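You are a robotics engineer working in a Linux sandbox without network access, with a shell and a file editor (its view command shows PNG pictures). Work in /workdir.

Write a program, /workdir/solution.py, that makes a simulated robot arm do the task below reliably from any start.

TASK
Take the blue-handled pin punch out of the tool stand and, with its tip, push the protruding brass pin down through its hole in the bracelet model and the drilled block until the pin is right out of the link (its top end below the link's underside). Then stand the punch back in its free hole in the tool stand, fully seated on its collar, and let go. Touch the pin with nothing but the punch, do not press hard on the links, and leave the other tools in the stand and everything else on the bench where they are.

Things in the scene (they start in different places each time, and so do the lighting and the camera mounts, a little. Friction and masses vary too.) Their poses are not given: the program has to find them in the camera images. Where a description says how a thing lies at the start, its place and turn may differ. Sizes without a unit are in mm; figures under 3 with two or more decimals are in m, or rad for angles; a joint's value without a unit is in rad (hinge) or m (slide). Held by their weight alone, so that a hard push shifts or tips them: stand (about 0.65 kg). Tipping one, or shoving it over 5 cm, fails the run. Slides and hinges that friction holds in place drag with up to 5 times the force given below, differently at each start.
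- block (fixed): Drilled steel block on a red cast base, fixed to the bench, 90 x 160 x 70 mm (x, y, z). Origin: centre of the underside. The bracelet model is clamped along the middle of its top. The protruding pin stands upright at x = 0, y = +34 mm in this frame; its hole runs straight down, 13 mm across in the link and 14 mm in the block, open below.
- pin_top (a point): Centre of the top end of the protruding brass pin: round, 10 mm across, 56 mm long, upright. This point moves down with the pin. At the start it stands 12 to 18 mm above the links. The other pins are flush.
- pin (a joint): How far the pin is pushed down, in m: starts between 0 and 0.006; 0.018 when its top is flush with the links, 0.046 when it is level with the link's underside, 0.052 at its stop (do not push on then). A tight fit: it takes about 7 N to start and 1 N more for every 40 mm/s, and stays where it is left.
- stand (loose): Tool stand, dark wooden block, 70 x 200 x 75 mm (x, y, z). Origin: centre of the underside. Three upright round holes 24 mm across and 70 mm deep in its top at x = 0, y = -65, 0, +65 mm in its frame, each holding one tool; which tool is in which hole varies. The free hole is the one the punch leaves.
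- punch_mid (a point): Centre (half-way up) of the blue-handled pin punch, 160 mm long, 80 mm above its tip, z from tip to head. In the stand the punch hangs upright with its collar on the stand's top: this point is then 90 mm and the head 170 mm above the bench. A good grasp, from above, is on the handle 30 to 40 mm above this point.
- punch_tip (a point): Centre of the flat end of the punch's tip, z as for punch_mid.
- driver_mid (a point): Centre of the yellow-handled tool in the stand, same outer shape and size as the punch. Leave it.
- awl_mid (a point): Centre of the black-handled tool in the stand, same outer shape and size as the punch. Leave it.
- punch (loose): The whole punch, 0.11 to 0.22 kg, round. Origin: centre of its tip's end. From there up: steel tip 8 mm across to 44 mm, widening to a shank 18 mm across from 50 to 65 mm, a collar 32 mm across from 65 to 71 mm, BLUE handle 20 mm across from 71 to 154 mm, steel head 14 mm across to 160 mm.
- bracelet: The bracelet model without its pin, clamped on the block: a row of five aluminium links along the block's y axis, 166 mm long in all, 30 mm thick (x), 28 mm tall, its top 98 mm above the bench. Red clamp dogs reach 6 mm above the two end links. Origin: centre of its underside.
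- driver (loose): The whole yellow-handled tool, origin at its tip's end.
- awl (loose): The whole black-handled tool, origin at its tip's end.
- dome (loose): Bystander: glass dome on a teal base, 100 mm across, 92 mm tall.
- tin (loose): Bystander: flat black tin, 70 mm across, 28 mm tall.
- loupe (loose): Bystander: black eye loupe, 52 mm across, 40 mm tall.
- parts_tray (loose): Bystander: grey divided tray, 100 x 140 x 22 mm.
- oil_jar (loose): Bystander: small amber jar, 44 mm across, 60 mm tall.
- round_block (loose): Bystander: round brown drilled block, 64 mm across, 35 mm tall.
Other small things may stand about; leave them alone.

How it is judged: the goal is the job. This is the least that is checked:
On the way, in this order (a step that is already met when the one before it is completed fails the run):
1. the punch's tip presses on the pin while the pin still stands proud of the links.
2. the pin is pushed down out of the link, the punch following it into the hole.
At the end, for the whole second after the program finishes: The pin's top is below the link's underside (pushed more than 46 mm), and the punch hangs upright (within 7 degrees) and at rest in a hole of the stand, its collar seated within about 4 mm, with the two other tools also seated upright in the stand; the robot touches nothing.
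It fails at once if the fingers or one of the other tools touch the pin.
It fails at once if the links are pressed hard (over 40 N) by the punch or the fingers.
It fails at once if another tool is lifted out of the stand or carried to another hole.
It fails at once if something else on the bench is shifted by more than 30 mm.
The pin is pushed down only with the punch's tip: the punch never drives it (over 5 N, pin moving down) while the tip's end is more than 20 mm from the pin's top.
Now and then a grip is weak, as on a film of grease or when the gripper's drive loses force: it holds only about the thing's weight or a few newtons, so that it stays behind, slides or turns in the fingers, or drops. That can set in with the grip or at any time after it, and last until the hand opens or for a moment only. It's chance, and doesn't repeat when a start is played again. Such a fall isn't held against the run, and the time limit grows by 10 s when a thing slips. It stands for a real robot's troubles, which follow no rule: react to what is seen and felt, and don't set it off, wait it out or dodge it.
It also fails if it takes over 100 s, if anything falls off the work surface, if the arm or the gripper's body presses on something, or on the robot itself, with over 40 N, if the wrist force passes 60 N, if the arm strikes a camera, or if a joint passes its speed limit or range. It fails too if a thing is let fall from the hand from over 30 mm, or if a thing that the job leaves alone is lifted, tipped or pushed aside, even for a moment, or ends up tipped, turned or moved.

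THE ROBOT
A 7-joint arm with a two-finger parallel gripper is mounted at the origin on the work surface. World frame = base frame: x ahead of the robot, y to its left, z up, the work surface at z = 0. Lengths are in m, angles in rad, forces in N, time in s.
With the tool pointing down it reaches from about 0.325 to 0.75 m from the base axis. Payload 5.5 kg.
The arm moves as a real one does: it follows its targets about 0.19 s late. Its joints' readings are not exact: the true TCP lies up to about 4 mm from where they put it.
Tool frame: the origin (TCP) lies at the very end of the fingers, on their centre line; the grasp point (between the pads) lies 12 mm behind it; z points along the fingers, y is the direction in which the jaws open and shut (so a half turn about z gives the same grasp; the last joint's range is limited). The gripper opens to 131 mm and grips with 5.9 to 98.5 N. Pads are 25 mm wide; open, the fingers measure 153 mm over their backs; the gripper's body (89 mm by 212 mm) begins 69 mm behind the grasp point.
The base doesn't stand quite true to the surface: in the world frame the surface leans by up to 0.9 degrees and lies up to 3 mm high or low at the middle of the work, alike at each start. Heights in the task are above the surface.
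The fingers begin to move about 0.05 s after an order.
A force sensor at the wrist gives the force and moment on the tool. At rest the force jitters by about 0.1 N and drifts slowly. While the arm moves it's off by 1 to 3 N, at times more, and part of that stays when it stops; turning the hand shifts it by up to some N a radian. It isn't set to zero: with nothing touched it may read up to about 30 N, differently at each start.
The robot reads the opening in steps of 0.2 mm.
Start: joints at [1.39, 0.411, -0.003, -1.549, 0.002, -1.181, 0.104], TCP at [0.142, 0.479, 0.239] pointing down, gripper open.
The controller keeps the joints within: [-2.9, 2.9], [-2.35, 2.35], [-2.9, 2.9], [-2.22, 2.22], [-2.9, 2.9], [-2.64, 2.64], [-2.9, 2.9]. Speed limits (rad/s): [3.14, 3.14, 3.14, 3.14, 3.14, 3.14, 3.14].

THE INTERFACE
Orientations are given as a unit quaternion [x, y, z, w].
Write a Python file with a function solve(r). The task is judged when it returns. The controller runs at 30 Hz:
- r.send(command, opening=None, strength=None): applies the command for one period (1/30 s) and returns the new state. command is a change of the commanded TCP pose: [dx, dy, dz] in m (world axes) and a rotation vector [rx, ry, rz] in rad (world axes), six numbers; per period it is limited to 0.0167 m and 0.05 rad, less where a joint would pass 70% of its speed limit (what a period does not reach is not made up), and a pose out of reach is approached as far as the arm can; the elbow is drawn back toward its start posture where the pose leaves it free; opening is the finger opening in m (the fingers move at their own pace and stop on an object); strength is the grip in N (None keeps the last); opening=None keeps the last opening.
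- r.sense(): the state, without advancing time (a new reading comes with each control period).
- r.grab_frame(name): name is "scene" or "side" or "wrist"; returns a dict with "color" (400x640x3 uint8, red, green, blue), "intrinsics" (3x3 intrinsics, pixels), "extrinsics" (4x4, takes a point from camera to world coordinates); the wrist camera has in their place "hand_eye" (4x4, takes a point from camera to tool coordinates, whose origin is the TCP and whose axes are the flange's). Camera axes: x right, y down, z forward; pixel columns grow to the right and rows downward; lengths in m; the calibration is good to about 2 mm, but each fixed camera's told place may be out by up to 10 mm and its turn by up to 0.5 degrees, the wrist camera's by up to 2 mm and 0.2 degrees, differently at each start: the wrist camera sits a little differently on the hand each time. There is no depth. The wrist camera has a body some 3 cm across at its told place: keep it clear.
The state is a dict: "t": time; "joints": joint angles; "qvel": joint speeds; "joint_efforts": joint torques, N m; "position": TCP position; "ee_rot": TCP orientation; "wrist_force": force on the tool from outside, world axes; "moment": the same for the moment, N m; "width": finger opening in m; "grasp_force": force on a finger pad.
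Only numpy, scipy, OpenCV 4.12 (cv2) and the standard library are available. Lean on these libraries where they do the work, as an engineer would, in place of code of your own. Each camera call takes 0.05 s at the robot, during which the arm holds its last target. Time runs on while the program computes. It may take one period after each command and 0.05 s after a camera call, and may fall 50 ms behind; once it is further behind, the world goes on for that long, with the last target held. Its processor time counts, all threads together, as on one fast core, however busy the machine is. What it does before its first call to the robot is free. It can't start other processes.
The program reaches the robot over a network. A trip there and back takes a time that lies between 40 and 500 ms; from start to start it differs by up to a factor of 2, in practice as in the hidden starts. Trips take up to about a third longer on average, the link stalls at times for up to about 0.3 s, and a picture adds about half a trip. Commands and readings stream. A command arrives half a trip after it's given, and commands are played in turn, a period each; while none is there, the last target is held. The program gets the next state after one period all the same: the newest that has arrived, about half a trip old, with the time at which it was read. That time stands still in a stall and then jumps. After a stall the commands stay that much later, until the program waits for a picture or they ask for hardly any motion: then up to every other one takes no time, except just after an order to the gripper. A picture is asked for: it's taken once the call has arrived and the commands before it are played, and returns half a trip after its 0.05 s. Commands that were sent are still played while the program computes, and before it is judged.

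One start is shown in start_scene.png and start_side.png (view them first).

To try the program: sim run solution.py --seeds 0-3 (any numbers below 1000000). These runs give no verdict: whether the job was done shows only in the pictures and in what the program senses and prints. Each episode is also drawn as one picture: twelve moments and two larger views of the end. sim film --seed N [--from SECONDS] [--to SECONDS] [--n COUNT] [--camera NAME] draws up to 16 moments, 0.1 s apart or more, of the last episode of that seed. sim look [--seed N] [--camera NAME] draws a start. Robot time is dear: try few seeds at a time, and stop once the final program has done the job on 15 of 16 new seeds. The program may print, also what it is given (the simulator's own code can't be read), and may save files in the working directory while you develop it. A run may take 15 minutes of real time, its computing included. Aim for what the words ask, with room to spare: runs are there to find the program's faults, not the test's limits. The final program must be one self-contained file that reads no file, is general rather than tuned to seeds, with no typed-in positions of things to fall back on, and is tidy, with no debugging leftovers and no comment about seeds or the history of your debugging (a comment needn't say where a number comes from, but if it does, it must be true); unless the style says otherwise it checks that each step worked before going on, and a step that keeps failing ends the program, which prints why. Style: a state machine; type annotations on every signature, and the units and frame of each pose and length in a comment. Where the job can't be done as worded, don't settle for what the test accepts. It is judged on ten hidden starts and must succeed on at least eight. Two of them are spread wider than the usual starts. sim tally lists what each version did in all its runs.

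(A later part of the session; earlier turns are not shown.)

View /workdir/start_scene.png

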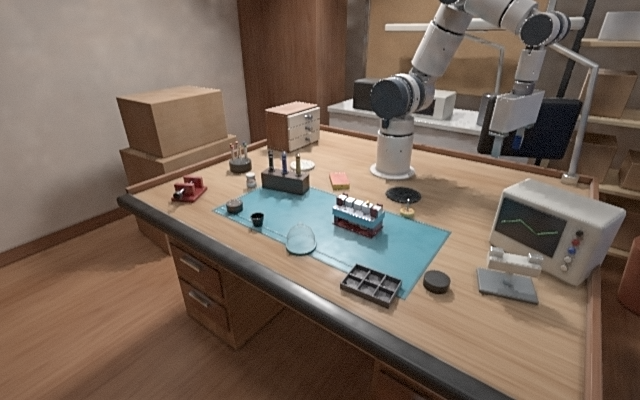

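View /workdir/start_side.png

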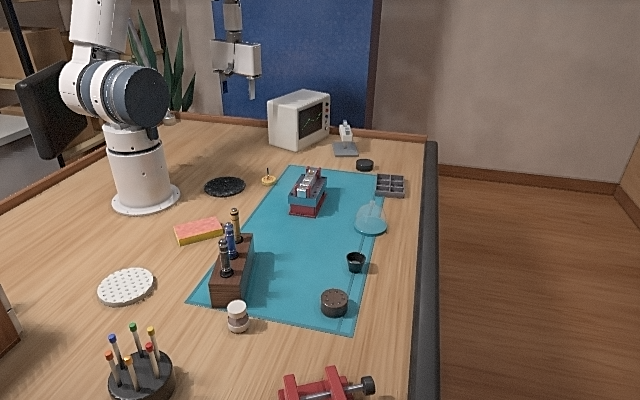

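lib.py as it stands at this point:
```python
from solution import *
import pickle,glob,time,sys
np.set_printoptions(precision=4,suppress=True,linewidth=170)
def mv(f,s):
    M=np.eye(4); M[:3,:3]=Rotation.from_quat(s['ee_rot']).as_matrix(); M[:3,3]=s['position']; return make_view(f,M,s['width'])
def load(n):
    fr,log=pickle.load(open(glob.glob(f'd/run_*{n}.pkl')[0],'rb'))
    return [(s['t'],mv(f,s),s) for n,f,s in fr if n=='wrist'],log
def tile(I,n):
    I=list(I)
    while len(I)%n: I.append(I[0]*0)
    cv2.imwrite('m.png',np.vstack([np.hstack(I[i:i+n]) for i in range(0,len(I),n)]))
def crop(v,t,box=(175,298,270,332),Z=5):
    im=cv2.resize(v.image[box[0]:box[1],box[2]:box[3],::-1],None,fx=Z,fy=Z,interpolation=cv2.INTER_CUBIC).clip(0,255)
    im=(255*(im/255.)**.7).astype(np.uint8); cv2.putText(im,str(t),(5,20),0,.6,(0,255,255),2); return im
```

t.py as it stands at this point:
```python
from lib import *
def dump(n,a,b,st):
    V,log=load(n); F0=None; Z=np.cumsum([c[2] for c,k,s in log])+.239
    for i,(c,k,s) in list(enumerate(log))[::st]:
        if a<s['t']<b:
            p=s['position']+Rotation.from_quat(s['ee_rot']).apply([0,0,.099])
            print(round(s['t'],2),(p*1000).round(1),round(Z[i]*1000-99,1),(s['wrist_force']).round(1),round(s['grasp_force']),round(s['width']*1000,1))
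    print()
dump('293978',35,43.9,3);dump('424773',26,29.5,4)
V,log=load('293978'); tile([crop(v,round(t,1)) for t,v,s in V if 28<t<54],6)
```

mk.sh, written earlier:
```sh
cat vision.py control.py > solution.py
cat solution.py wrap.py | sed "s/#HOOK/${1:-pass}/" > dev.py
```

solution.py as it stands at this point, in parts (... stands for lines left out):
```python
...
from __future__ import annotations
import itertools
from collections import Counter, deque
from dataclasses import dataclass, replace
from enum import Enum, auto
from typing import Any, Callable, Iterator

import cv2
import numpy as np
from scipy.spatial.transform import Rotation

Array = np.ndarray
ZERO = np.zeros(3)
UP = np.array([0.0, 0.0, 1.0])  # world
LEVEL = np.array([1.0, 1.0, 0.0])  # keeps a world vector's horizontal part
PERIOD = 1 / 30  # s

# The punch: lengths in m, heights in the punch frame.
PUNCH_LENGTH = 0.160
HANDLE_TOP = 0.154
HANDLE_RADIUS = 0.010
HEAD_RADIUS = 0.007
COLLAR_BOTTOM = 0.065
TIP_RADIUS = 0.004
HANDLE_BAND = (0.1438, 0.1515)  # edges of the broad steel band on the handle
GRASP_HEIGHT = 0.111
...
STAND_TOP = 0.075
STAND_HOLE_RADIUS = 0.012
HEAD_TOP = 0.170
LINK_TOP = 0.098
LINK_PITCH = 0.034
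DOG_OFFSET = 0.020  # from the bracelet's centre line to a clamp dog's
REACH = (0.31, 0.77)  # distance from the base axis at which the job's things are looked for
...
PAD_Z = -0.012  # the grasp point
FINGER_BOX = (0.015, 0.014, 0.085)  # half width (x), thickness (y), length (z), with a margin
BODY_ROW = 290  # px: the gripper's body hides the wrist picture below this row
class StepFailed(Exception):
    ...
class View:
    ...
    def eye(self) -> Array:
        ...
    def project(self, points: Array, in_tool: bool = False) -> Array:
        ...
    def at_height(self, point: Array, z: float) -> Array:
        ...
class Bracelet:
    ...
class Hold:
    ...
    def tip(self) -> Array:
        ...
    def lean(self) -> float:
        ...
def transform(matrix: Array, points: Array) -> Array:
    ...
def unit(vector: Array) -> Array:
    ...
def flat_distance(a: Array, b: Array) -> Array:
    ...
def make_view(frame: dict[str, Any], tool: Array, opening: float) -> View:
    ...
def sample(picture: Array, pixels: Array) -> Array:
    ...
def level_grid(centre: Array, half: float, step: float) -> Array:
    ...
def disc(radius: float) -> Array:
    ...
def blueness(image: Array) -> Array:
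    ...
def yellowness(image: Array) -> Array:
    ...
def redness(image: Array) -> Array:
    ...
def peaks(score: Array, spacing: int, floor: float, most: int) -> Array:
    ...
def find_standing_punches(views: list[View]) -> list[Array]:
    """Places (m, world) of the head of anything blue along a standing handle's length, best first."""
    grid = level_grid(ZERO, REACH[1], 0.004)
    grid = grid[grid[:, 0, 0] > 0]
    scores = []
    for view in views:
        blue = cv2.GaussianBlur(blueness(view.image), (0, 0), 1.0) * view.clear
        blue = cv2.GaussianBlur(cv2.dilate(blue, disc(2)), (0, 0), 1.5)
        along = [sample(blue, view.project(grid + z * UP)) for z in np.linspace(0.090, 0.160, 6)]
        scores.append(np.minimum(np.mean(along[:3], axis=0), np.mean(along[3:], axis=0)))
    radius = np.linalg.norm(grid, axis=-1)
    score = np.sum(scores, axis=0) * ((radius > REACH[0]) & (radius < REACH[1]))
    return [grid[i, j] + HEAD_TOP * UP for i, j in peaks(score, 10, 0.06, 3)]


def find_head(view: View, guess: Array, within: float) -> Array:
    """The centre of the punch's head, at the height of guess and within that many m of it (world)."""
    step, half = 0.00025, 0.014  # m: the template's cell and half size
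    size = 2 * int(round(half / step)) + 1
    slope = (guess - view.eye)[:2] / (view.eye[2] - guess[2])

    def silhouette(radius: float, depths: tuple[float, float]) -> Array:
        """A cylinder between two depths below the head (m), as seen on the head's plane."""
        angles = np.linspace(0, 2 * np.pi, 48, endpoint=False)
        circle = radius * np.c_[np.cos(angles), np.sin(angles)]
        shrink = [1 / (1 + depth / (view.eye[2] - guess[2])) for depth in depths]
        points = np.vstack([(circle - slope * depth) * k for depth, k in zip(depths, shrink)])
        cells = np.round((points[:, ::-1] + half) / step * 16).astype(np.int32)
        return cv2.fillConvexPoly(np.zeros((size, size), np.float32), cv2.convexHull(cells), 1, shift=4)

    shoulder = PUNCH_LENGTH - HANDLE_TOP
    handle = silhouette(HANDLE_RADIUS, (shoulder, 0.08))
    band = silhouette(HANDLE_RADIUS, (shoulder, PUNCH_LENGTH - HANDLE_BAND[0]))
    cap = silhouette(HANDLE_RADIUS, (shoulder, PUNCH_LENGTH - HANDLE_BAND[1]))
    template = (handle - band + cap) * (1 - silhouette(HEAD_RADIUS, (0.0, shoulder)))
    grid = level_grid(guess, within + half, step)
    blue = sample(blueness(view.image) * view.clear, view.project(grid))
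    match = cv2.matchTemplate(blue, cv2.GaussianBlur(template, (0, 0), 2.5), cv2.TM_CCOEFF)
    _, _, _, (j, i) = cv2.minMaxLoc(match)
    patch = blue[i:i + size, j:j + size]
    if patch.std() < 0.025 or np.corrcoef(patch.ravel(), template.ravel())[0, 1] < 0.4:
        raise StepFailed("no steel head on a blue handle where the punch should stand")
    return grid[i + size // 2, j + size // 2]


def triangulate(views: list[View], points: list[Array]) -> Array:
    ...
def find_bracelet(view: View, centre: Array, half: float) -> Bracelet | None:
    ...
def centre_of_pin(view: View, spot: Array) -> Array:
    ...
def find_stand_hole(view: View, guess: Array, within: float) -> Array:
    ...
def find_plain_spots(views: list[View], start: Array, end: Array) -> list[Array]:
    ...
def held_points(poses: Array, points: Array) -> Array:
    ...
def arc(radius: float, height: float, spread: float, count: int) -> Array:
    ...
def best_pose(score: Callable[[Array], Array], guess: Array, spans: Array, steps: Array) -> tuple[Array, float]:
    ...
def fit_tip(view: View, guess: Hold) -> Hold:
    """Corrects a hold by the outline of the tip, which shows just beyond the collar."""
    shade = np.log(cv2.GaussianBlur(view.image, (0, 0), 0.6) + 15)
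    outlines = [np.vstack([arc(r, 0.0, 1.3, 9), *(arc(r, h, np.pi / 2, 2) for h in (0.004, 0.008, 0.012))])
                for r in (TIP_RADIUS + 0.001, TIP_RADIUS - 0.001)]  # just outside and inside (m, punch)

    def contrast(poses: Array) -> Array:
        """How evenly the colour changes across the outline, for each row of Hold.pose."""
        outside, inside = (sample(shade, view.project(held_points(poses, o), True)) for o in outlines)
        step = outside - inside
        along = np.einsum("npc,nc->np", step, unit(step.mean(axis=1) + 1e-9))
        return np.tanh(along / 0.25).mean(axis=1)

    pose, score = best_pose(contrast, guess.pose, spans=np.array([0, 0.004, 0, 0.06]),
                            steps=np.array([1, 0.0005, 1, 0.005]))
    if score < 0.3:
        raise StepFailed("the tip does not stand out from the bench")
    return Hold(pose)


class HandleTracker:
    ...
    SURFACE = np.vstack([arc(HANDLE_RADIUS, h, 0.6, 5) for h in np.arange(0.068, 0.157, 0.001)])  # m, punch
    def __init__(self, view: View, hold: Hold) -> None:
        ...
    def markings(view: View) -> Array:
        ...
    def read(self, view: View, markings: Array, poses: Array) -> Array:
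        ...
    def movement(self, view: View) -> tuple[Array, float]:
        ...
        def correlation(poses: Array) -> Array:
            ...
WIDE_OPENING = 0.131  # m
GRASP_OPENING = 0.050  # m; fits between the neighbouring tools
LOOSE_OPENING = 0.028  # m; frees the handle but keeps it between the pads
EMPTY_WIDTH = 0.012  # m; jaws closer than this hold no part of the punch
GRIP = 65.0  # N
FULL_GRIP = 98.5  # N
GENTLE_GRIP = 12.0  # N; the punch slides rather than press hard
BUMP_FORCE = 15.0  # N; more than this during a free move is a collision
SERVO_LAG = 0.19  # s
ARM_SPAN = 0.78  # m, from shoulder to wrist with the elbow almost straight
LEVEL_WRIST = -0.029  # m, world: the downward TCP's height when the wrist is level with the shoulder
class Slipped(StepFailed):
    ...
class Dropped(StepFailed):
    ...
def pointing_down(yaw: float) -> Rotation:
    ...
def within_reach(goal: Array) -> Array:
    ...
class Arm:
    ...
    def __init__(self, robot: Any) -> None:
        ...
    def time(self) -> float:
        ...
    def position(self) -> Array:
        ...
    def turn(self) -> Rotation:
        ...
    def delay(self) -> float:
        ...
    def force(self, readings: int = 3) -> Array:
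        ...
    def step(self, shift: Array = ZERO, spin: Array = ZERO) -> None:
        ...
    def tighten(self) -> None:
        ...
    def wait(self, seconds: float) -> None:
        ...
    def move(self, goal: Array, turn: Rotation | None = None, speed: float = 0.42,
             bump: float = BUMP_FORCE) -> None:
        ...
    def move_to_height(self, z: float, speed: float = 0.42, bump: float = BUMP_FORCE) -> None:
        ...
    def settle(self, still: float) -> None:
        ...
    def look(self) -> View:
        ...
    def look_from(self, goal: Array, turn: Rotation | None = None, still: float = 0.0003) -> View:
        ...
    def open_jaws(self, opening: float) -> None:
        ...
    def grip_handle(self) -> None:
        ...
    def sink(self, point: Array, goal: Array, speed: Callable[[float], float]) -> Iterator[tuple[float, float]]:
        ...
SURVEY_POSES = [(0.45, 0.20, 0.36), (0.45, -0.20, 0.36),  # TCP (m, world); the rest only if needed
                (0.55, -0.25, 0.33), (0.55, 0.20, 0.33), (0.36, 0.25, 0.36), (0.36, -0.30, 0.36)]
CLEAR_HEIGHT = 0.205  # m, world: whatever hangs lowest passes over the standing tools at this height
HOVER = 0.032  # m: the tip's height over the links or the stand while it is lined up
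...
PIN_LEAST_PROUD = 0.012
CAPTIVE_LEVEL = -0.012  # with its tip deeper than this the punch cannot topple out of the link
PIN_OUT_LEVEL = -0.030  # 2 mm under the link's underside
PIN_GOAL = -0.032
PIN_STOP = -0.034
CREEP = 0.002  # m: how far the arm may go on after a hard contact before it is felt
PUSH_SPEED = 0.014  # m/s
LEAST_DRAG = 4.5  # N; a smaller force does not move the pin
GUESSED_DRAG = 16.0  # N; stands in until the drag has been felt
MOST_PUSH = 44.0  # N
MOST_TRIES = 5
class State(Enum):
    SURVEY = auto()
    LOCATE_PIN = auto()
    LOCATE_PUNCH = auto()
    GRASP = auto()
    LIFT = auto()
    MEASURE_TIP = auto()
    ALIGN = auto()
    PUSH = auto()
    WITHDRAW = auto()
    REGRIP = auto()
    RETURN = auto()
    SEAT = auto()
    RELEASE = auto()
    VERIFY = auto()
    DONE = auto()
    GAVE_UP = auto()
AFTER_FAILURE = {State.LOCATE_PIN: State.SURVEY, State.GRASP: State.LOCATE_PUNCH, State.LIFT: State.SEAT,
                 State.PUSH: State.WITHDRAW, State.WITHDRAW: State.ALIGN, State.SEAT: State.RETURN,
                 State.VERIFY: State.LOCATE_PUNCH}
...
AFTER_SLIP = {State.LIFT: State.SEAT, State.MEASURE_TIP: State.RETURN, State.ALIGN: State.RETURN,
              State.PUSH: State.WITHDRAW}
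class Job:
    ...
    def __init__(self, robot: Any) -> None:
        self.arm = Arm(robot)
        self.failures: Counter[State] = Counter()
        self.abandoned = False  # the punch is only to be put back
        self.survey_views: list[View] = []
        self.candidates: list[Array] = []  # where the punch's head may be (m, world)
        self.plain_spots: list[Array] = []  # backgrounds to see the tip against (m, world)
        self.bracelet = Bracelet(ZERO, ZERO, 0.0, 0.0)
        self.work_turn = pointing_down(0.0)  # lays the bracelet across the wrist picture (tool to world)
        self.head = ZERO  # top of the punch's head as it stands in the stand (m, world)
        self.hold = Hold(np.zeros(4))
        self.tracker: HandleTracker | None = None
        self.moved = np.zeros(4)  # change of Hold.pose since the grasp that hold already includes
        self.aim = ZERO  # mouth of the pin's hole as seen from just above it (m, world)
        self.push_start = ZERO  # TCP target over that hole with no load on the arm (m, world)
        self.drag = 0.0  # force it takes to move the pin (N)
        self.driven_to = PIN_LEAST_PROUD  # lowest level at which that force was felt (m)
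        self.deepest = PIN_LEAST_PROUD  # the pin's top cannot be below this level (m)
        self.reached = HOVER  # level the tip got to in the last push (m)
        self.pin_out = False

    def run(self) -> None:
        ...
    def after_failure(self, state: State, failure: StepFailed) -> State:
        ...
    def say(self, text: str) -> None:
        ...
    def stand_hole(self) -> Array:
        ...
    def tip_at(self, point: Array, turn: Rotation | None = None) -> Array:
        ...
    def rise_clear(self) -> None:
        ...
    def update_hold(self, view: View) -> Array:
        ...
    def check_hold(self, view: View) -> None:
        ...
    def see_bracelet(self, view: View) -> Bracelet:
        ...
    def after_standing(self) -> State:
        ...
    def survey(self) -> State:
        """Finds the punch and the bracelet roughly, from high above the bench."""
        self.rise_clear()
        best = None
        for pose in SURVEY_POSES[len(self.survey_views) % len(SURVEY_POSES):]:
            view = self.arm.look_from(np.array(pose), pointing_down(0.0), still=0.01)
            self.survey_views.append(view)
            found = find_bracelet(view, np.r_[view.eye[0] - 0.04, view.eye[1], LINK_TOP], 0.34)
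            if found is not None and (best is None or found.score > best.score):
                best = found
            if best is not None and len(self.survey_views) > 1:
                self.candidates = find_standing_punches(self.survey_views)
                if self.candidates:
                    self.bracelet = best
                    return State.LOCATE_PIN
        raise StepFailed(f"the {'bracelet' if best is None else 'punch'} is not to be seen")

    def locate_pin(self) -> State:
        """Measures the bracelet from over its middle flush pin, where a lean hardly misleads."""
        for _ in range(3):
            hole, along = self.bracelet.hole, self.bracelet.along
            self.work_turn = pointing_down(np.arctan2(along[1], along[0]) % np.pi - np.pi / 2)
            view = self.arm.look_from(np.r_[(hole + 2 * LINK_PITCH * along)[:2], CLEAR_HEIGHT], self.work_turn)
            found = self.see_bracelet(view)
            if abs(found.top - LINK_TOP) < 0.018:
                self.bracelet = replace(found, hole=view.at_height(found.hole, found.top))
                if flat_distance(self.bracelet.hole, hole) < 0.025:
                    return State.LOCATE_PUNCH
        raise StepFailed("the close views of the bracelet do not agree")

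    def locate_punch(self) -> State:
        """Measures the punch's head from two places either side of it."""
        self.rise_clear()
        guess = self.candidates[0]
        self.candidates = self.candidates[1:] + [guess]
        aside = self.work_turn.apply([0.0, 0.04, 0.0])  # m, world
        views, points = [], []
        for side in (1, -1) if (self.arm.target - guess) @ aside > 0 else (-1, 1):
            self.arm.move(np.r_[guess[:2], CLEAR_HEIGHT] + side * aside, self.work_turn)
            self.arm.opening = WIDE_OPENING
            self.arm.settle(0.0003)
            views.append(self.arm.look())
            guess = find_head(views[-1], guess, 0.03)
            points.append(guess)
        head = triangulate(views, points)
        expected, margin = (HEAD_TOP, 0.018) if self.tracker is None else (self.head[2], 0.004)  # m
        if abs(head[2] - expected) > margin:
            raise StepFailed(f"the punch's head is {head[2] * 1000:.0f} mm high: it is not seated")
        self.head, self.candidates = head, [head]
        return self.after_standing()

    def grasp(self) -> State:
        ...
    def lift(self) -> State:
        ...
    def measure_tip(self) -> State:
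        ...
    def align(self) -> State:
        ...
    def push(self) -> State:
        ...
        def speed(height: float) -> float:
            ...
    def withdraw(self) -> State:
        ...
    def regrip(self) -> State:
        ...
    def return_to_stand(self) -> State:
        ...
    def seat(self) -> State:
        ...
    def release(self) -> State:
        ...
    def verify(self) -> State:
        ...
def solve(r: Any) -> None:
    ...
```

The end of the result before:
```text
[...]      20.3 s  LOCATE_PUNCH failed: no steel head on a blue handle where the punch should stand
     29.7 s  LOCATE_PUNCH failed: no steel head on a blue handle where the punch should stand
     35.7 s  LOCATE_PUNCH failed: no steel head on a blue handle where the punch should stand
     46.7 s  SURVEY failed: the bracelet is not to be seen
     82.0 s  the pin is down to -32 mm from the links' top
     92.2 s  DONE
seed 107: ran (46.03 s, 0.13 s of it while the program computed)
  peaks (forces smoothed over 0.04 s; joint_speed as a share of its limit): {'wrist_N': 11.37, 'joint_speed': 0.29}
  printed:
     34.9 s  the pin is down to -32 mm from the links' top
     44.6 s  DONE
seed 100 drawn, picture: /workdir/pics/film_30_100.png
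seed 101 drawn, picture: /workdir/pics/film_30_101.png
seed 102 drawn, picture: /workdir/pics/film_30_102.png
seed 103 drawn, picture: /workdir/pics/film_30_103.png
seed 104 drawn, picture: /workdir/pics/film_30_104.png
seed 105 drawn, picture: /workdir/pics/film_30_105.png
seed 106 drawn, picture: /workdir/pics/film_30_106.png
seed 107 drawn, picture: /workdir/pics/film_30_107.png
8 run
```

```bash
cd /workdir; cat > probe3.py <<'E'
E
cat solution.py wrap.py | sed 's/#HOOK/Job.grasp=lambda s:State.DONE; Job.after_failure=lambda s,a,b:State.GAVE_UP/' > dev.py; sim run dev.py --seeds 106
```

View /workdir/pics/film_30_106.png

```text
seed 106: ran (15.79 s, 0.21 s of it while the program computed)
  peaks (forces smoothed over 0.04 s; joint_speed as a share of its limit): {'wrist_N': 3.38, 'joint_speed': 0.29}
  printed:
      0.0 s  SURVEY
      6.5 s  LOCATE_PIN
      9.8 s  LOCATE_PUNCH
     14.3 s  LOCATE_PUNCH failed: no steel head on a blue handle where the punch should stand
     14.3 s  GAVE_UP
    DEV head [0. 0. 0.] hole [ 0.632  -0.1377  0.1051] along [-0.175  -0.9846  0.    ] trip 0.33333333333333265
    d/run_1799224877954.pkl
seed 106 drawn, picture: /workdir/pics/film_31_106.png
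1 run
```

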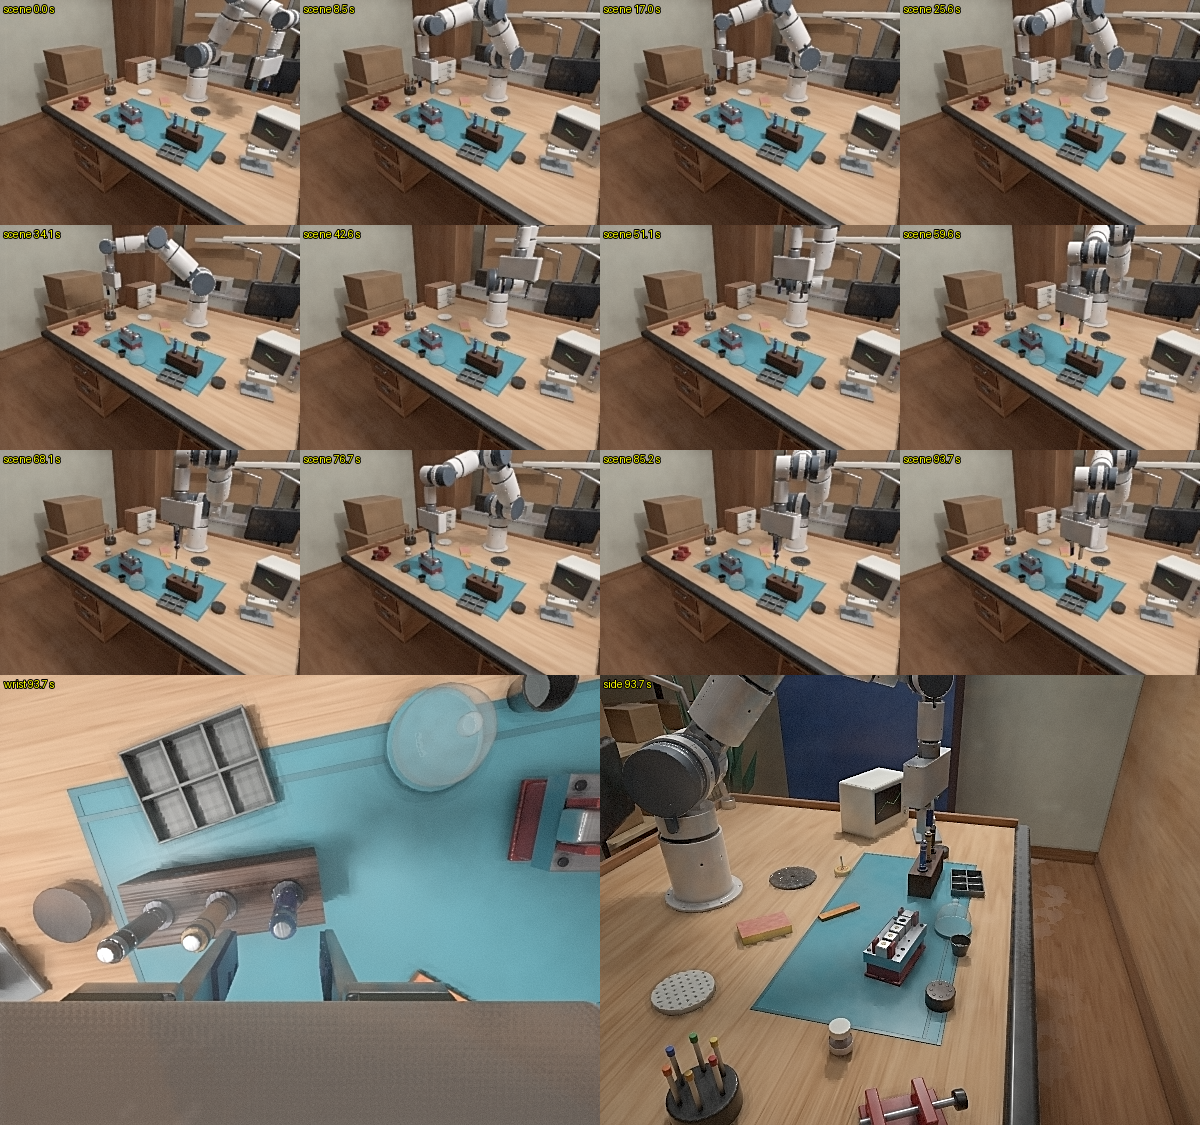

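```bash
cd /workdir; cat > t.py <<'E'
from lib import *
V,log=load('877954'); I=[]
for i in (0,1):
    v=V[i][1]; a=v.image[:290,:,::-1].astype(np.uint8); b=cv2.cvtColor((blueness(v.image)[:290]*v.clear[:290]*700).astype(np.uint8),cv2.COLOR_GRAY2BGR)
    I.append(np.vstack([a,b]))
v=V[0][1]; p=v.project(np.array([.63,.15,.13])).astype(int); 
I.append(cv2.resize(v.image[max(p[1]-58,0):max(p[1]-58,0)+116,p[0]-90:p[0]+38,::-1].astype(np.uint8),(640,580),interpolation=cv2.INTER_CUBIC))
tile(I,3)
E
python3 t.py
```

View /workdir/m.png

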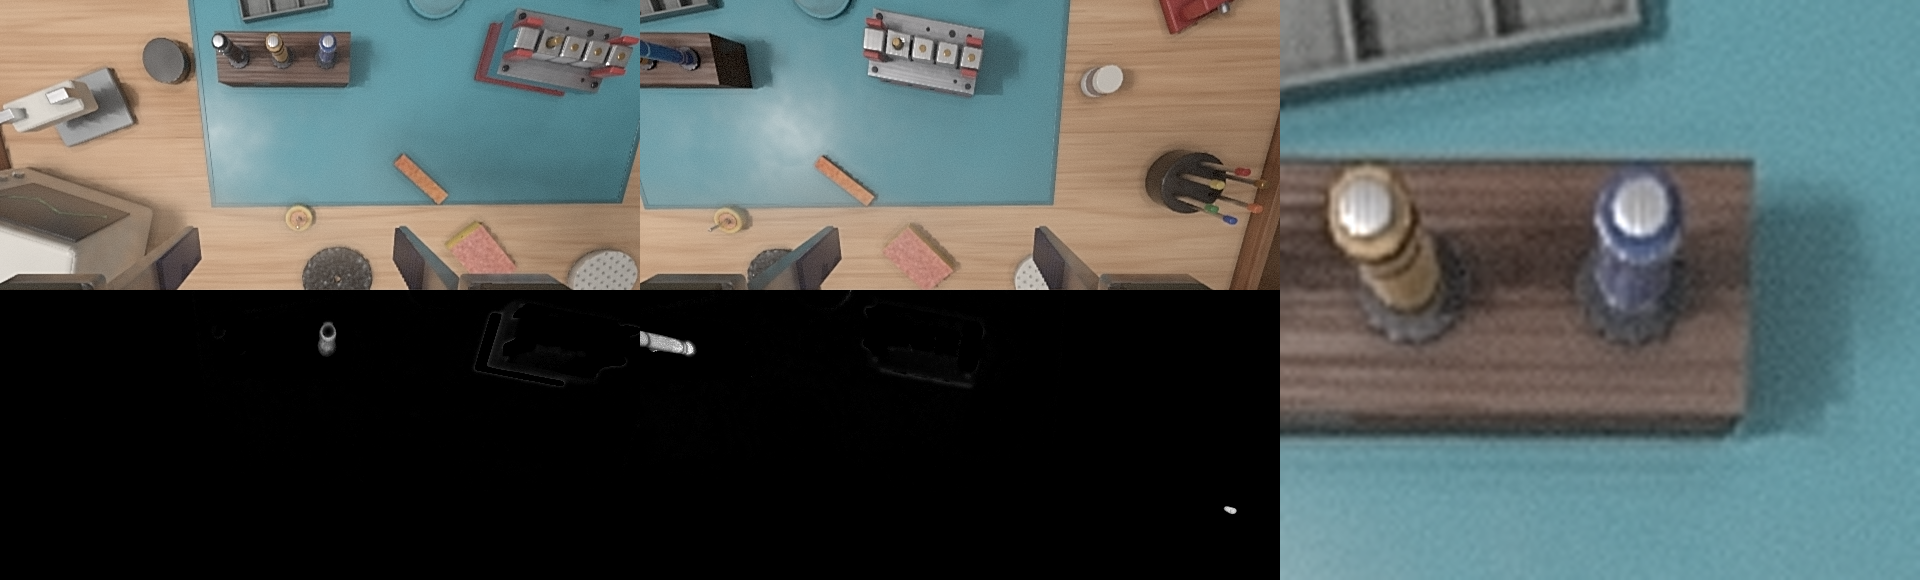

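```bash
cd /workdir; cat > t.py <<'E'
from lib import *
import sx
V,log=load('877954'); c=sx.find_standing_punches([V[0][1],V[1][1]]); print(c,sx.L)
for t,v,s in V: print(t,s['position'])
v=V[3][1]
cv2.imwrite('m.png',cv2.resize(np.vstack([v.image[:290,:,::-1].astype(np.uint8),cv2.cvtColor((blueness(v.image)[:290]*v.clear[:290]*700).astype(np.uint8),cv2.COLOR_GRAY2BGR)]),None,fx=2,fy=2))
E
python3 t.py
```

View /workdir/m.png

```text
[array([0.62 , 0.172, 0.17 ]), array([ 0.384, -0.632,  0.17 ])] [[(0.34, [0.62, 0.17]), (0.08, [0.38, -0.63]), (0.05, [0.58, -0.14])]]
3.1583 [0.4514 0.2038 0.3658]
6.5417 [ 0.4512 -0.2007  0.3601]
9.775 [ 0.6212 -0.2022  0.2051]
14.325 [0.6144 0.1317 0.205 ]
```

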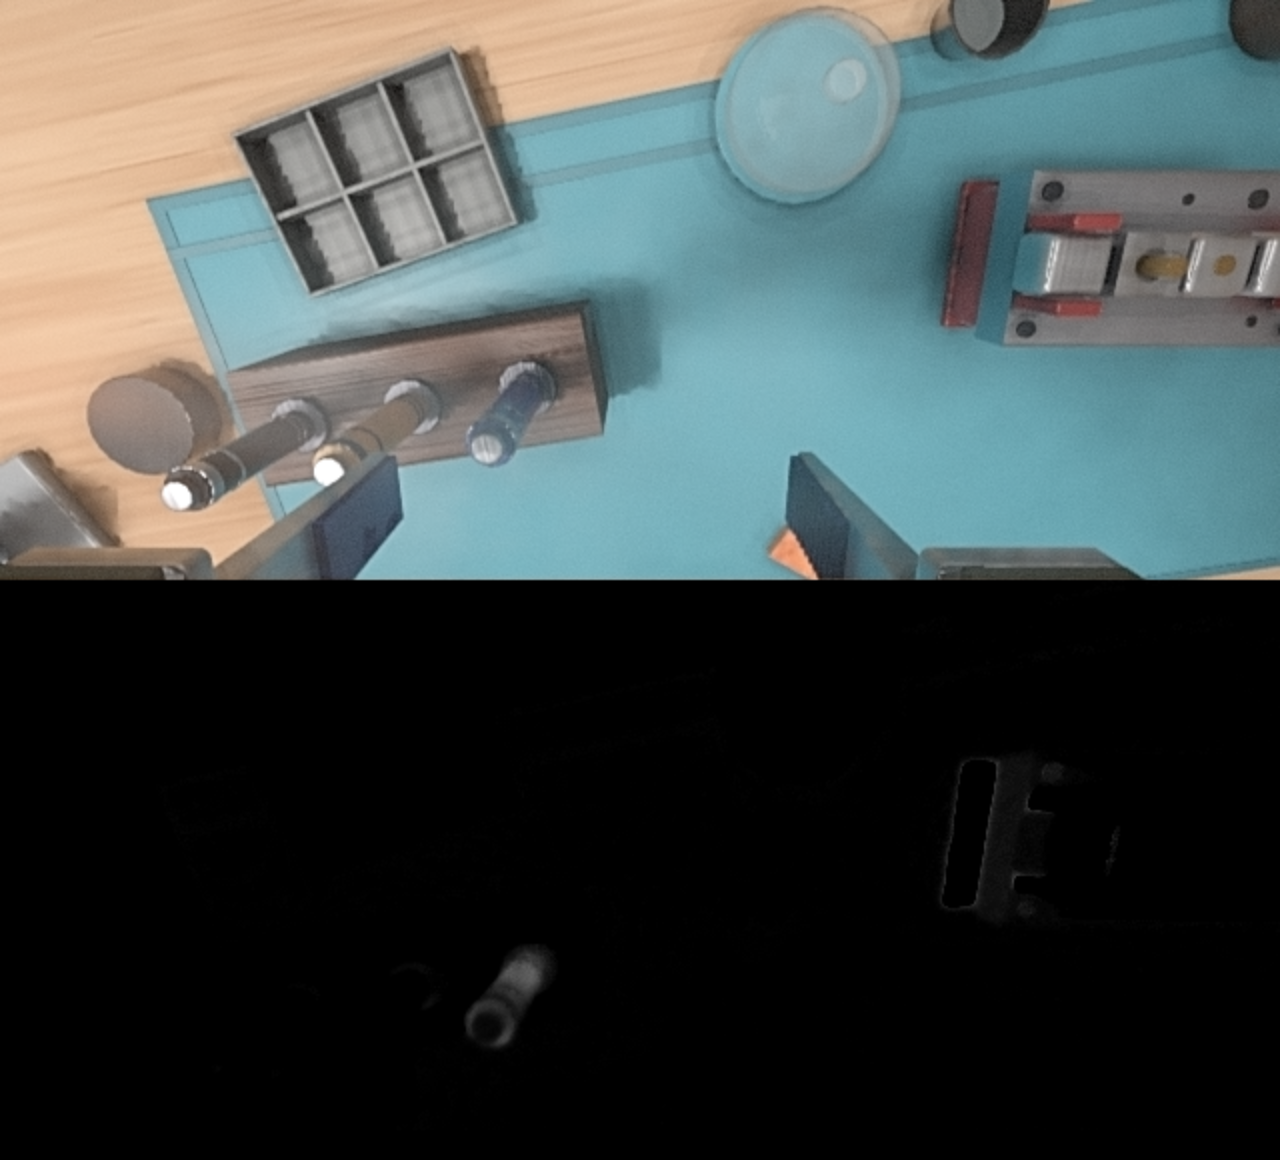

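```bash
cd /workdir; python3 - <<'E'
s=open('vision.py').read()
def rep(a,b):
    global s
    assert a in s,a; s=s.replace(a,b)
rep("patch.std() < 0.025 ","patch.std() < 0.006 ")
rep("peaks(score, 10, 0.06, 3)","peaks(score, 10, max(0.06, 0.6 * score.max()), 3)")
open('vision.py','w').write(s)
s=open('control.py').read()
rep('''        views, points = [], []
''','''        # Glare depends on the viewpoint, so each further try looks from nearer the base.
        stand_off = self.work_turn.apply([-0.025 * min(self.failures[State.LOCATE_PUNCH], 3), 0.0, 0.0])
        views, points = [], []
''')
rep("CLEAR_HEIGHT] + side * aside, self.work_turn)","CLEAR_HEIGHT] + stand_off + side * aside, self.work_turn)")
rep("so each further try looks from nearer the base.","so each further try looks from further back (m, world).")
rep('''        best = None
        for pose in SURVEY''','''        best = self.bracelet if self.pin_located else None
        for pose in SURVEY''')
rep('''            found = find_bracelet(view, np.r_[view.eye[0] - 0.04, view.eye[1], LINK_TOP], 0.34)
            if found is not None and (best is None or found.score > best.score):
                best = found
''','''            found = find_bracelet(view, np.r_[view.eye[0] - 0.04, view.eye[1], LINK_TOP], 0.34)
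            if found is not None and not self.pin_located and (best is None or found.score > best.score):
                best = found
''')
rep('''                    return State.LOCATE_PIN
        raise StepFailed(f"the {''','''                    return State.LOCATE_PUNCH if self.pin_located else State.LOCATE_PIN
        raise StepFailed(f"the {''')
rep('''hole) < 0.025:
''','''hole) < 0.025:
                    self.pin_located = True
''')
rep('''        self.work_turn = pointing_down(0.0)  #''','''        self.pin_located = False  # the bracelet has been measured from close by
        self.work_turn = pointing_down(0.0)  #''')
rep('''        for pose in SURVEY_POSES[len(self.survey_views) % len(SURVEY_POSES):]:
            view = self.arm.look_from(np.array(pose),''','''        for _ in SURVEY_POSES:
            pose = SURVEY_POSES[len(self.survey_views) % len(SURVEY_POSES)]
            view = self.arm.look_from(np.array(pose),''')
open('control.py','w').write(s)
E
sh mk.sh; cat > t.py <<'E'
src=open('solution.py').read()
src=src.replace("    if patch.std() <","    L.append((round(float(patch.std()),3),round(float(np.corrcoef(patch.ravel(), template.ravel())[0, 1]),2)))\n    if patch.std() <")
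src=src.replace("    if score < 0.3:","    L.append(round(score,2))\n    if score < 0.3:")
open('sx.py','w').write(src.replace("Array = np.ndarray","Array = np.ndarray; L=[]"))
from lib import *
import sx,warnings; warnings.simplefilter('ignore')
from dataclasses import replace
def veil(v,k=.45): return replace(v,image=v.image*(1-k)+k*np.float32([215,205,195]))
for f in sorted(glob.glob('d/run_*')):
    V,log=load(f[-10:-4]); sx.L.clear(); C=sx.find_standing_punches([V[0][1],V[1][1]]);c=C[0]; W=[x[1] for x in V[3:5]]
    p=[sx.find_head(v,c,.03) for v in W]; print(f[-10:-4],len(C),*sx.L,end=' ')
    for v in W:
        for a in np.arange(0,6.28,.7):
            try: q=sx.find_head(v,c+.065*np.array([np.cos(a),np.sin(a),0]),.03); print('FP',round(flat_distance(q,c)*1000),sx.L[-1],end=' ')
            except sx.StepFailed: pass
    if len(W)<2: print(); continue
    sx.L.clear()
    try:
        q=[sx.find_head(veil(v),c,.03) for v in W]; print('| veiled',*sx.L,((triangulate(W,q)-triangulate(W,p))*1000).round(1),end=' ')
    except Exception as e: print('| veiled fails',sx.L,end=' ')
    b=find_bracelet(V[2][1],np.r_[V[2][1].tool[:2,3],.1],.13); b2=find_bracelet(veil(V[2][1]),np.r_[V[2][1].tool[:2,3],.1],.13)
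    print(None if b2 is None else round((b2.top-b.top)*1000,1),end=' ')
    G=[v for t,v,s in V if .015<s['width']<.025][:3]; tr=HandleTracker(G[0],Hold(np.array([0,0,.111,0])))
    m=tr.movement(veil(G[2])); m0=tr.movement(G[2]); print(((m[0]-m0[0])[2:]*1000).round(1),round(m[1],2))
E
python3 t.py
```

```text
027794 1 (0.066, 0.76) (0.061, 0.71) FP 37 (0.009, 0.69) | veiled (0.016, 0.7) (0.018, 0.66) [-0.1  0.2 -0.1] 0.0 [0. 0.] 0.88
029331 1 (0.081, 0.75) (0.083, 0.81) FP 80 (0.007, 0.75) FP 80 (0.007, 0.76) | veiled (0.017, 0.67) (0.022, 0.78) [-0.2 -0.  -0.6] 0.0 [0.3 3.6] 0.87
245902 1 (0.065, 0.7) (0.074, 0.76) FP 60 (0.011, 0.51) | veiled (0.014, 0.68) (0.018, 0.7) [-0.2 -0.  -0. ] -0.0 [ 0.1 -1.8] 0.77
252369 1 (0.075, 0.7) (0.08, 0.77) | veiled (0.017, 0.75) (0.017, 0.77) [-0.6  0.1 -1.2] 0.0 [0.1 0. ] 0.78
264877 1 (0.063, 0.71) (0.085, 0.65) | veiled (0.013, 0.76) (0.024, 0.65) [0.5 0.  0.6] -0.0 [-0.1 -1.8] 0.7
271617 1 (0.09, 0.75) (0.086, 0.71) | veiled (0.023, 0.68) (0.024, 0.7) [ 0.1  0.  -0.1] -0.0 [ 0.1 -1.8] 0.81
423512 1 (0.081, 0.69) (0.08, 0.7) | veiled (0.025, 0.64) (0.018, 0.73) [ 0.2 -0.2  0.1] -0.0 [0.4 5.4] 0.75
424856 1 (0.079, 0.7) (0.091, 0.77) | veiled (0.016, 0.67) (0.025, 0.73) [-0.2  0.   0.1] 0.0 [0.3 1.8] 0.81
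426008 1 (0.083, 0.75) (0.086, 0.72) | veiled (0.025, 0.73) (0.024, 0.69) [-0.2 -0.1 -0.6] 0.0 [-0.1 -3.9] 0.9
433553 1 (0.05, 0.73) (0.051, 0.73) | veiled fails [(0.01, 0.57), (0.005, 0.51)] 0.0 [0.3 3.6] 0.78
482936 1 (0.088, 0.8) (0.084, 0.76) | veiled (0.03, 0.77) (0.026, 0.71) [-0.3  0.2 -1.1] -0.0 [-0.1 -2.1] 0.84
487806 1 (0.077, 0.74) (0.085, 0.79) | veiled (0.018, 0.76) (0.023, 0.76) [ 0.2 -0.3  0.8] -0.0 [-0.3  1.8] 0.82
496419 1 (0.085, 0.77) (0.075, 0.71) | veiled (0.028, 0.75) (0.023, 0.66) [-0.4  0.  -1.5] 0.0 [0. 0.] 0.81
531298 1 (0.054, 0.69) (0.048, 0.59) | veiled fails [(0.011, 0.55), (0.008, 0.34)] 0.0 [0.1 0. ] 0.85
898217 1 (0.065, 0.73) (0.059, 0.64) | veiled (0.019, 0.63) (0.015, 0.52) [-0.1  0.1 -0.9] 0.0 [0. 0.] 0.82
929952 1 (0.08, 0.74) (0.082, 0.8) | veiled (0.024, 0.72) (0.026, 0.81) [-0.3  0.1 -1.2] -0.0 [0. 0.] 0.69
293978 1 (0.086, 0.72) (0.081, 0.72) FP 64 (0.009, 0.45) FP 39 (0.009, 0.54) FP 40 (0.009, 0.51) FP 60 (0.01, 0.41) | veiled (0.022, 0.66) (0.02, 0.65) [-0.5  0.  -1.2] -0.0 [-0.  -2.1] 0.83
424773 1 (0.082, 0.77) (0.079, 0.71) | veiled (0.02, 0.75) (0.019, 0.69) [-0.4  0.   0. ] -0.0 [0.  3.9] 0.78
608146 1 (0.052, 0.76) (0.084, 0.71) | veiled (0.01, 0.75) (0.024, 0.69) [-0.4  0.2 -0.6] -0.0 [-0.2 -3.6] 0.83
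877954 1 (0.025, 0.74)
```

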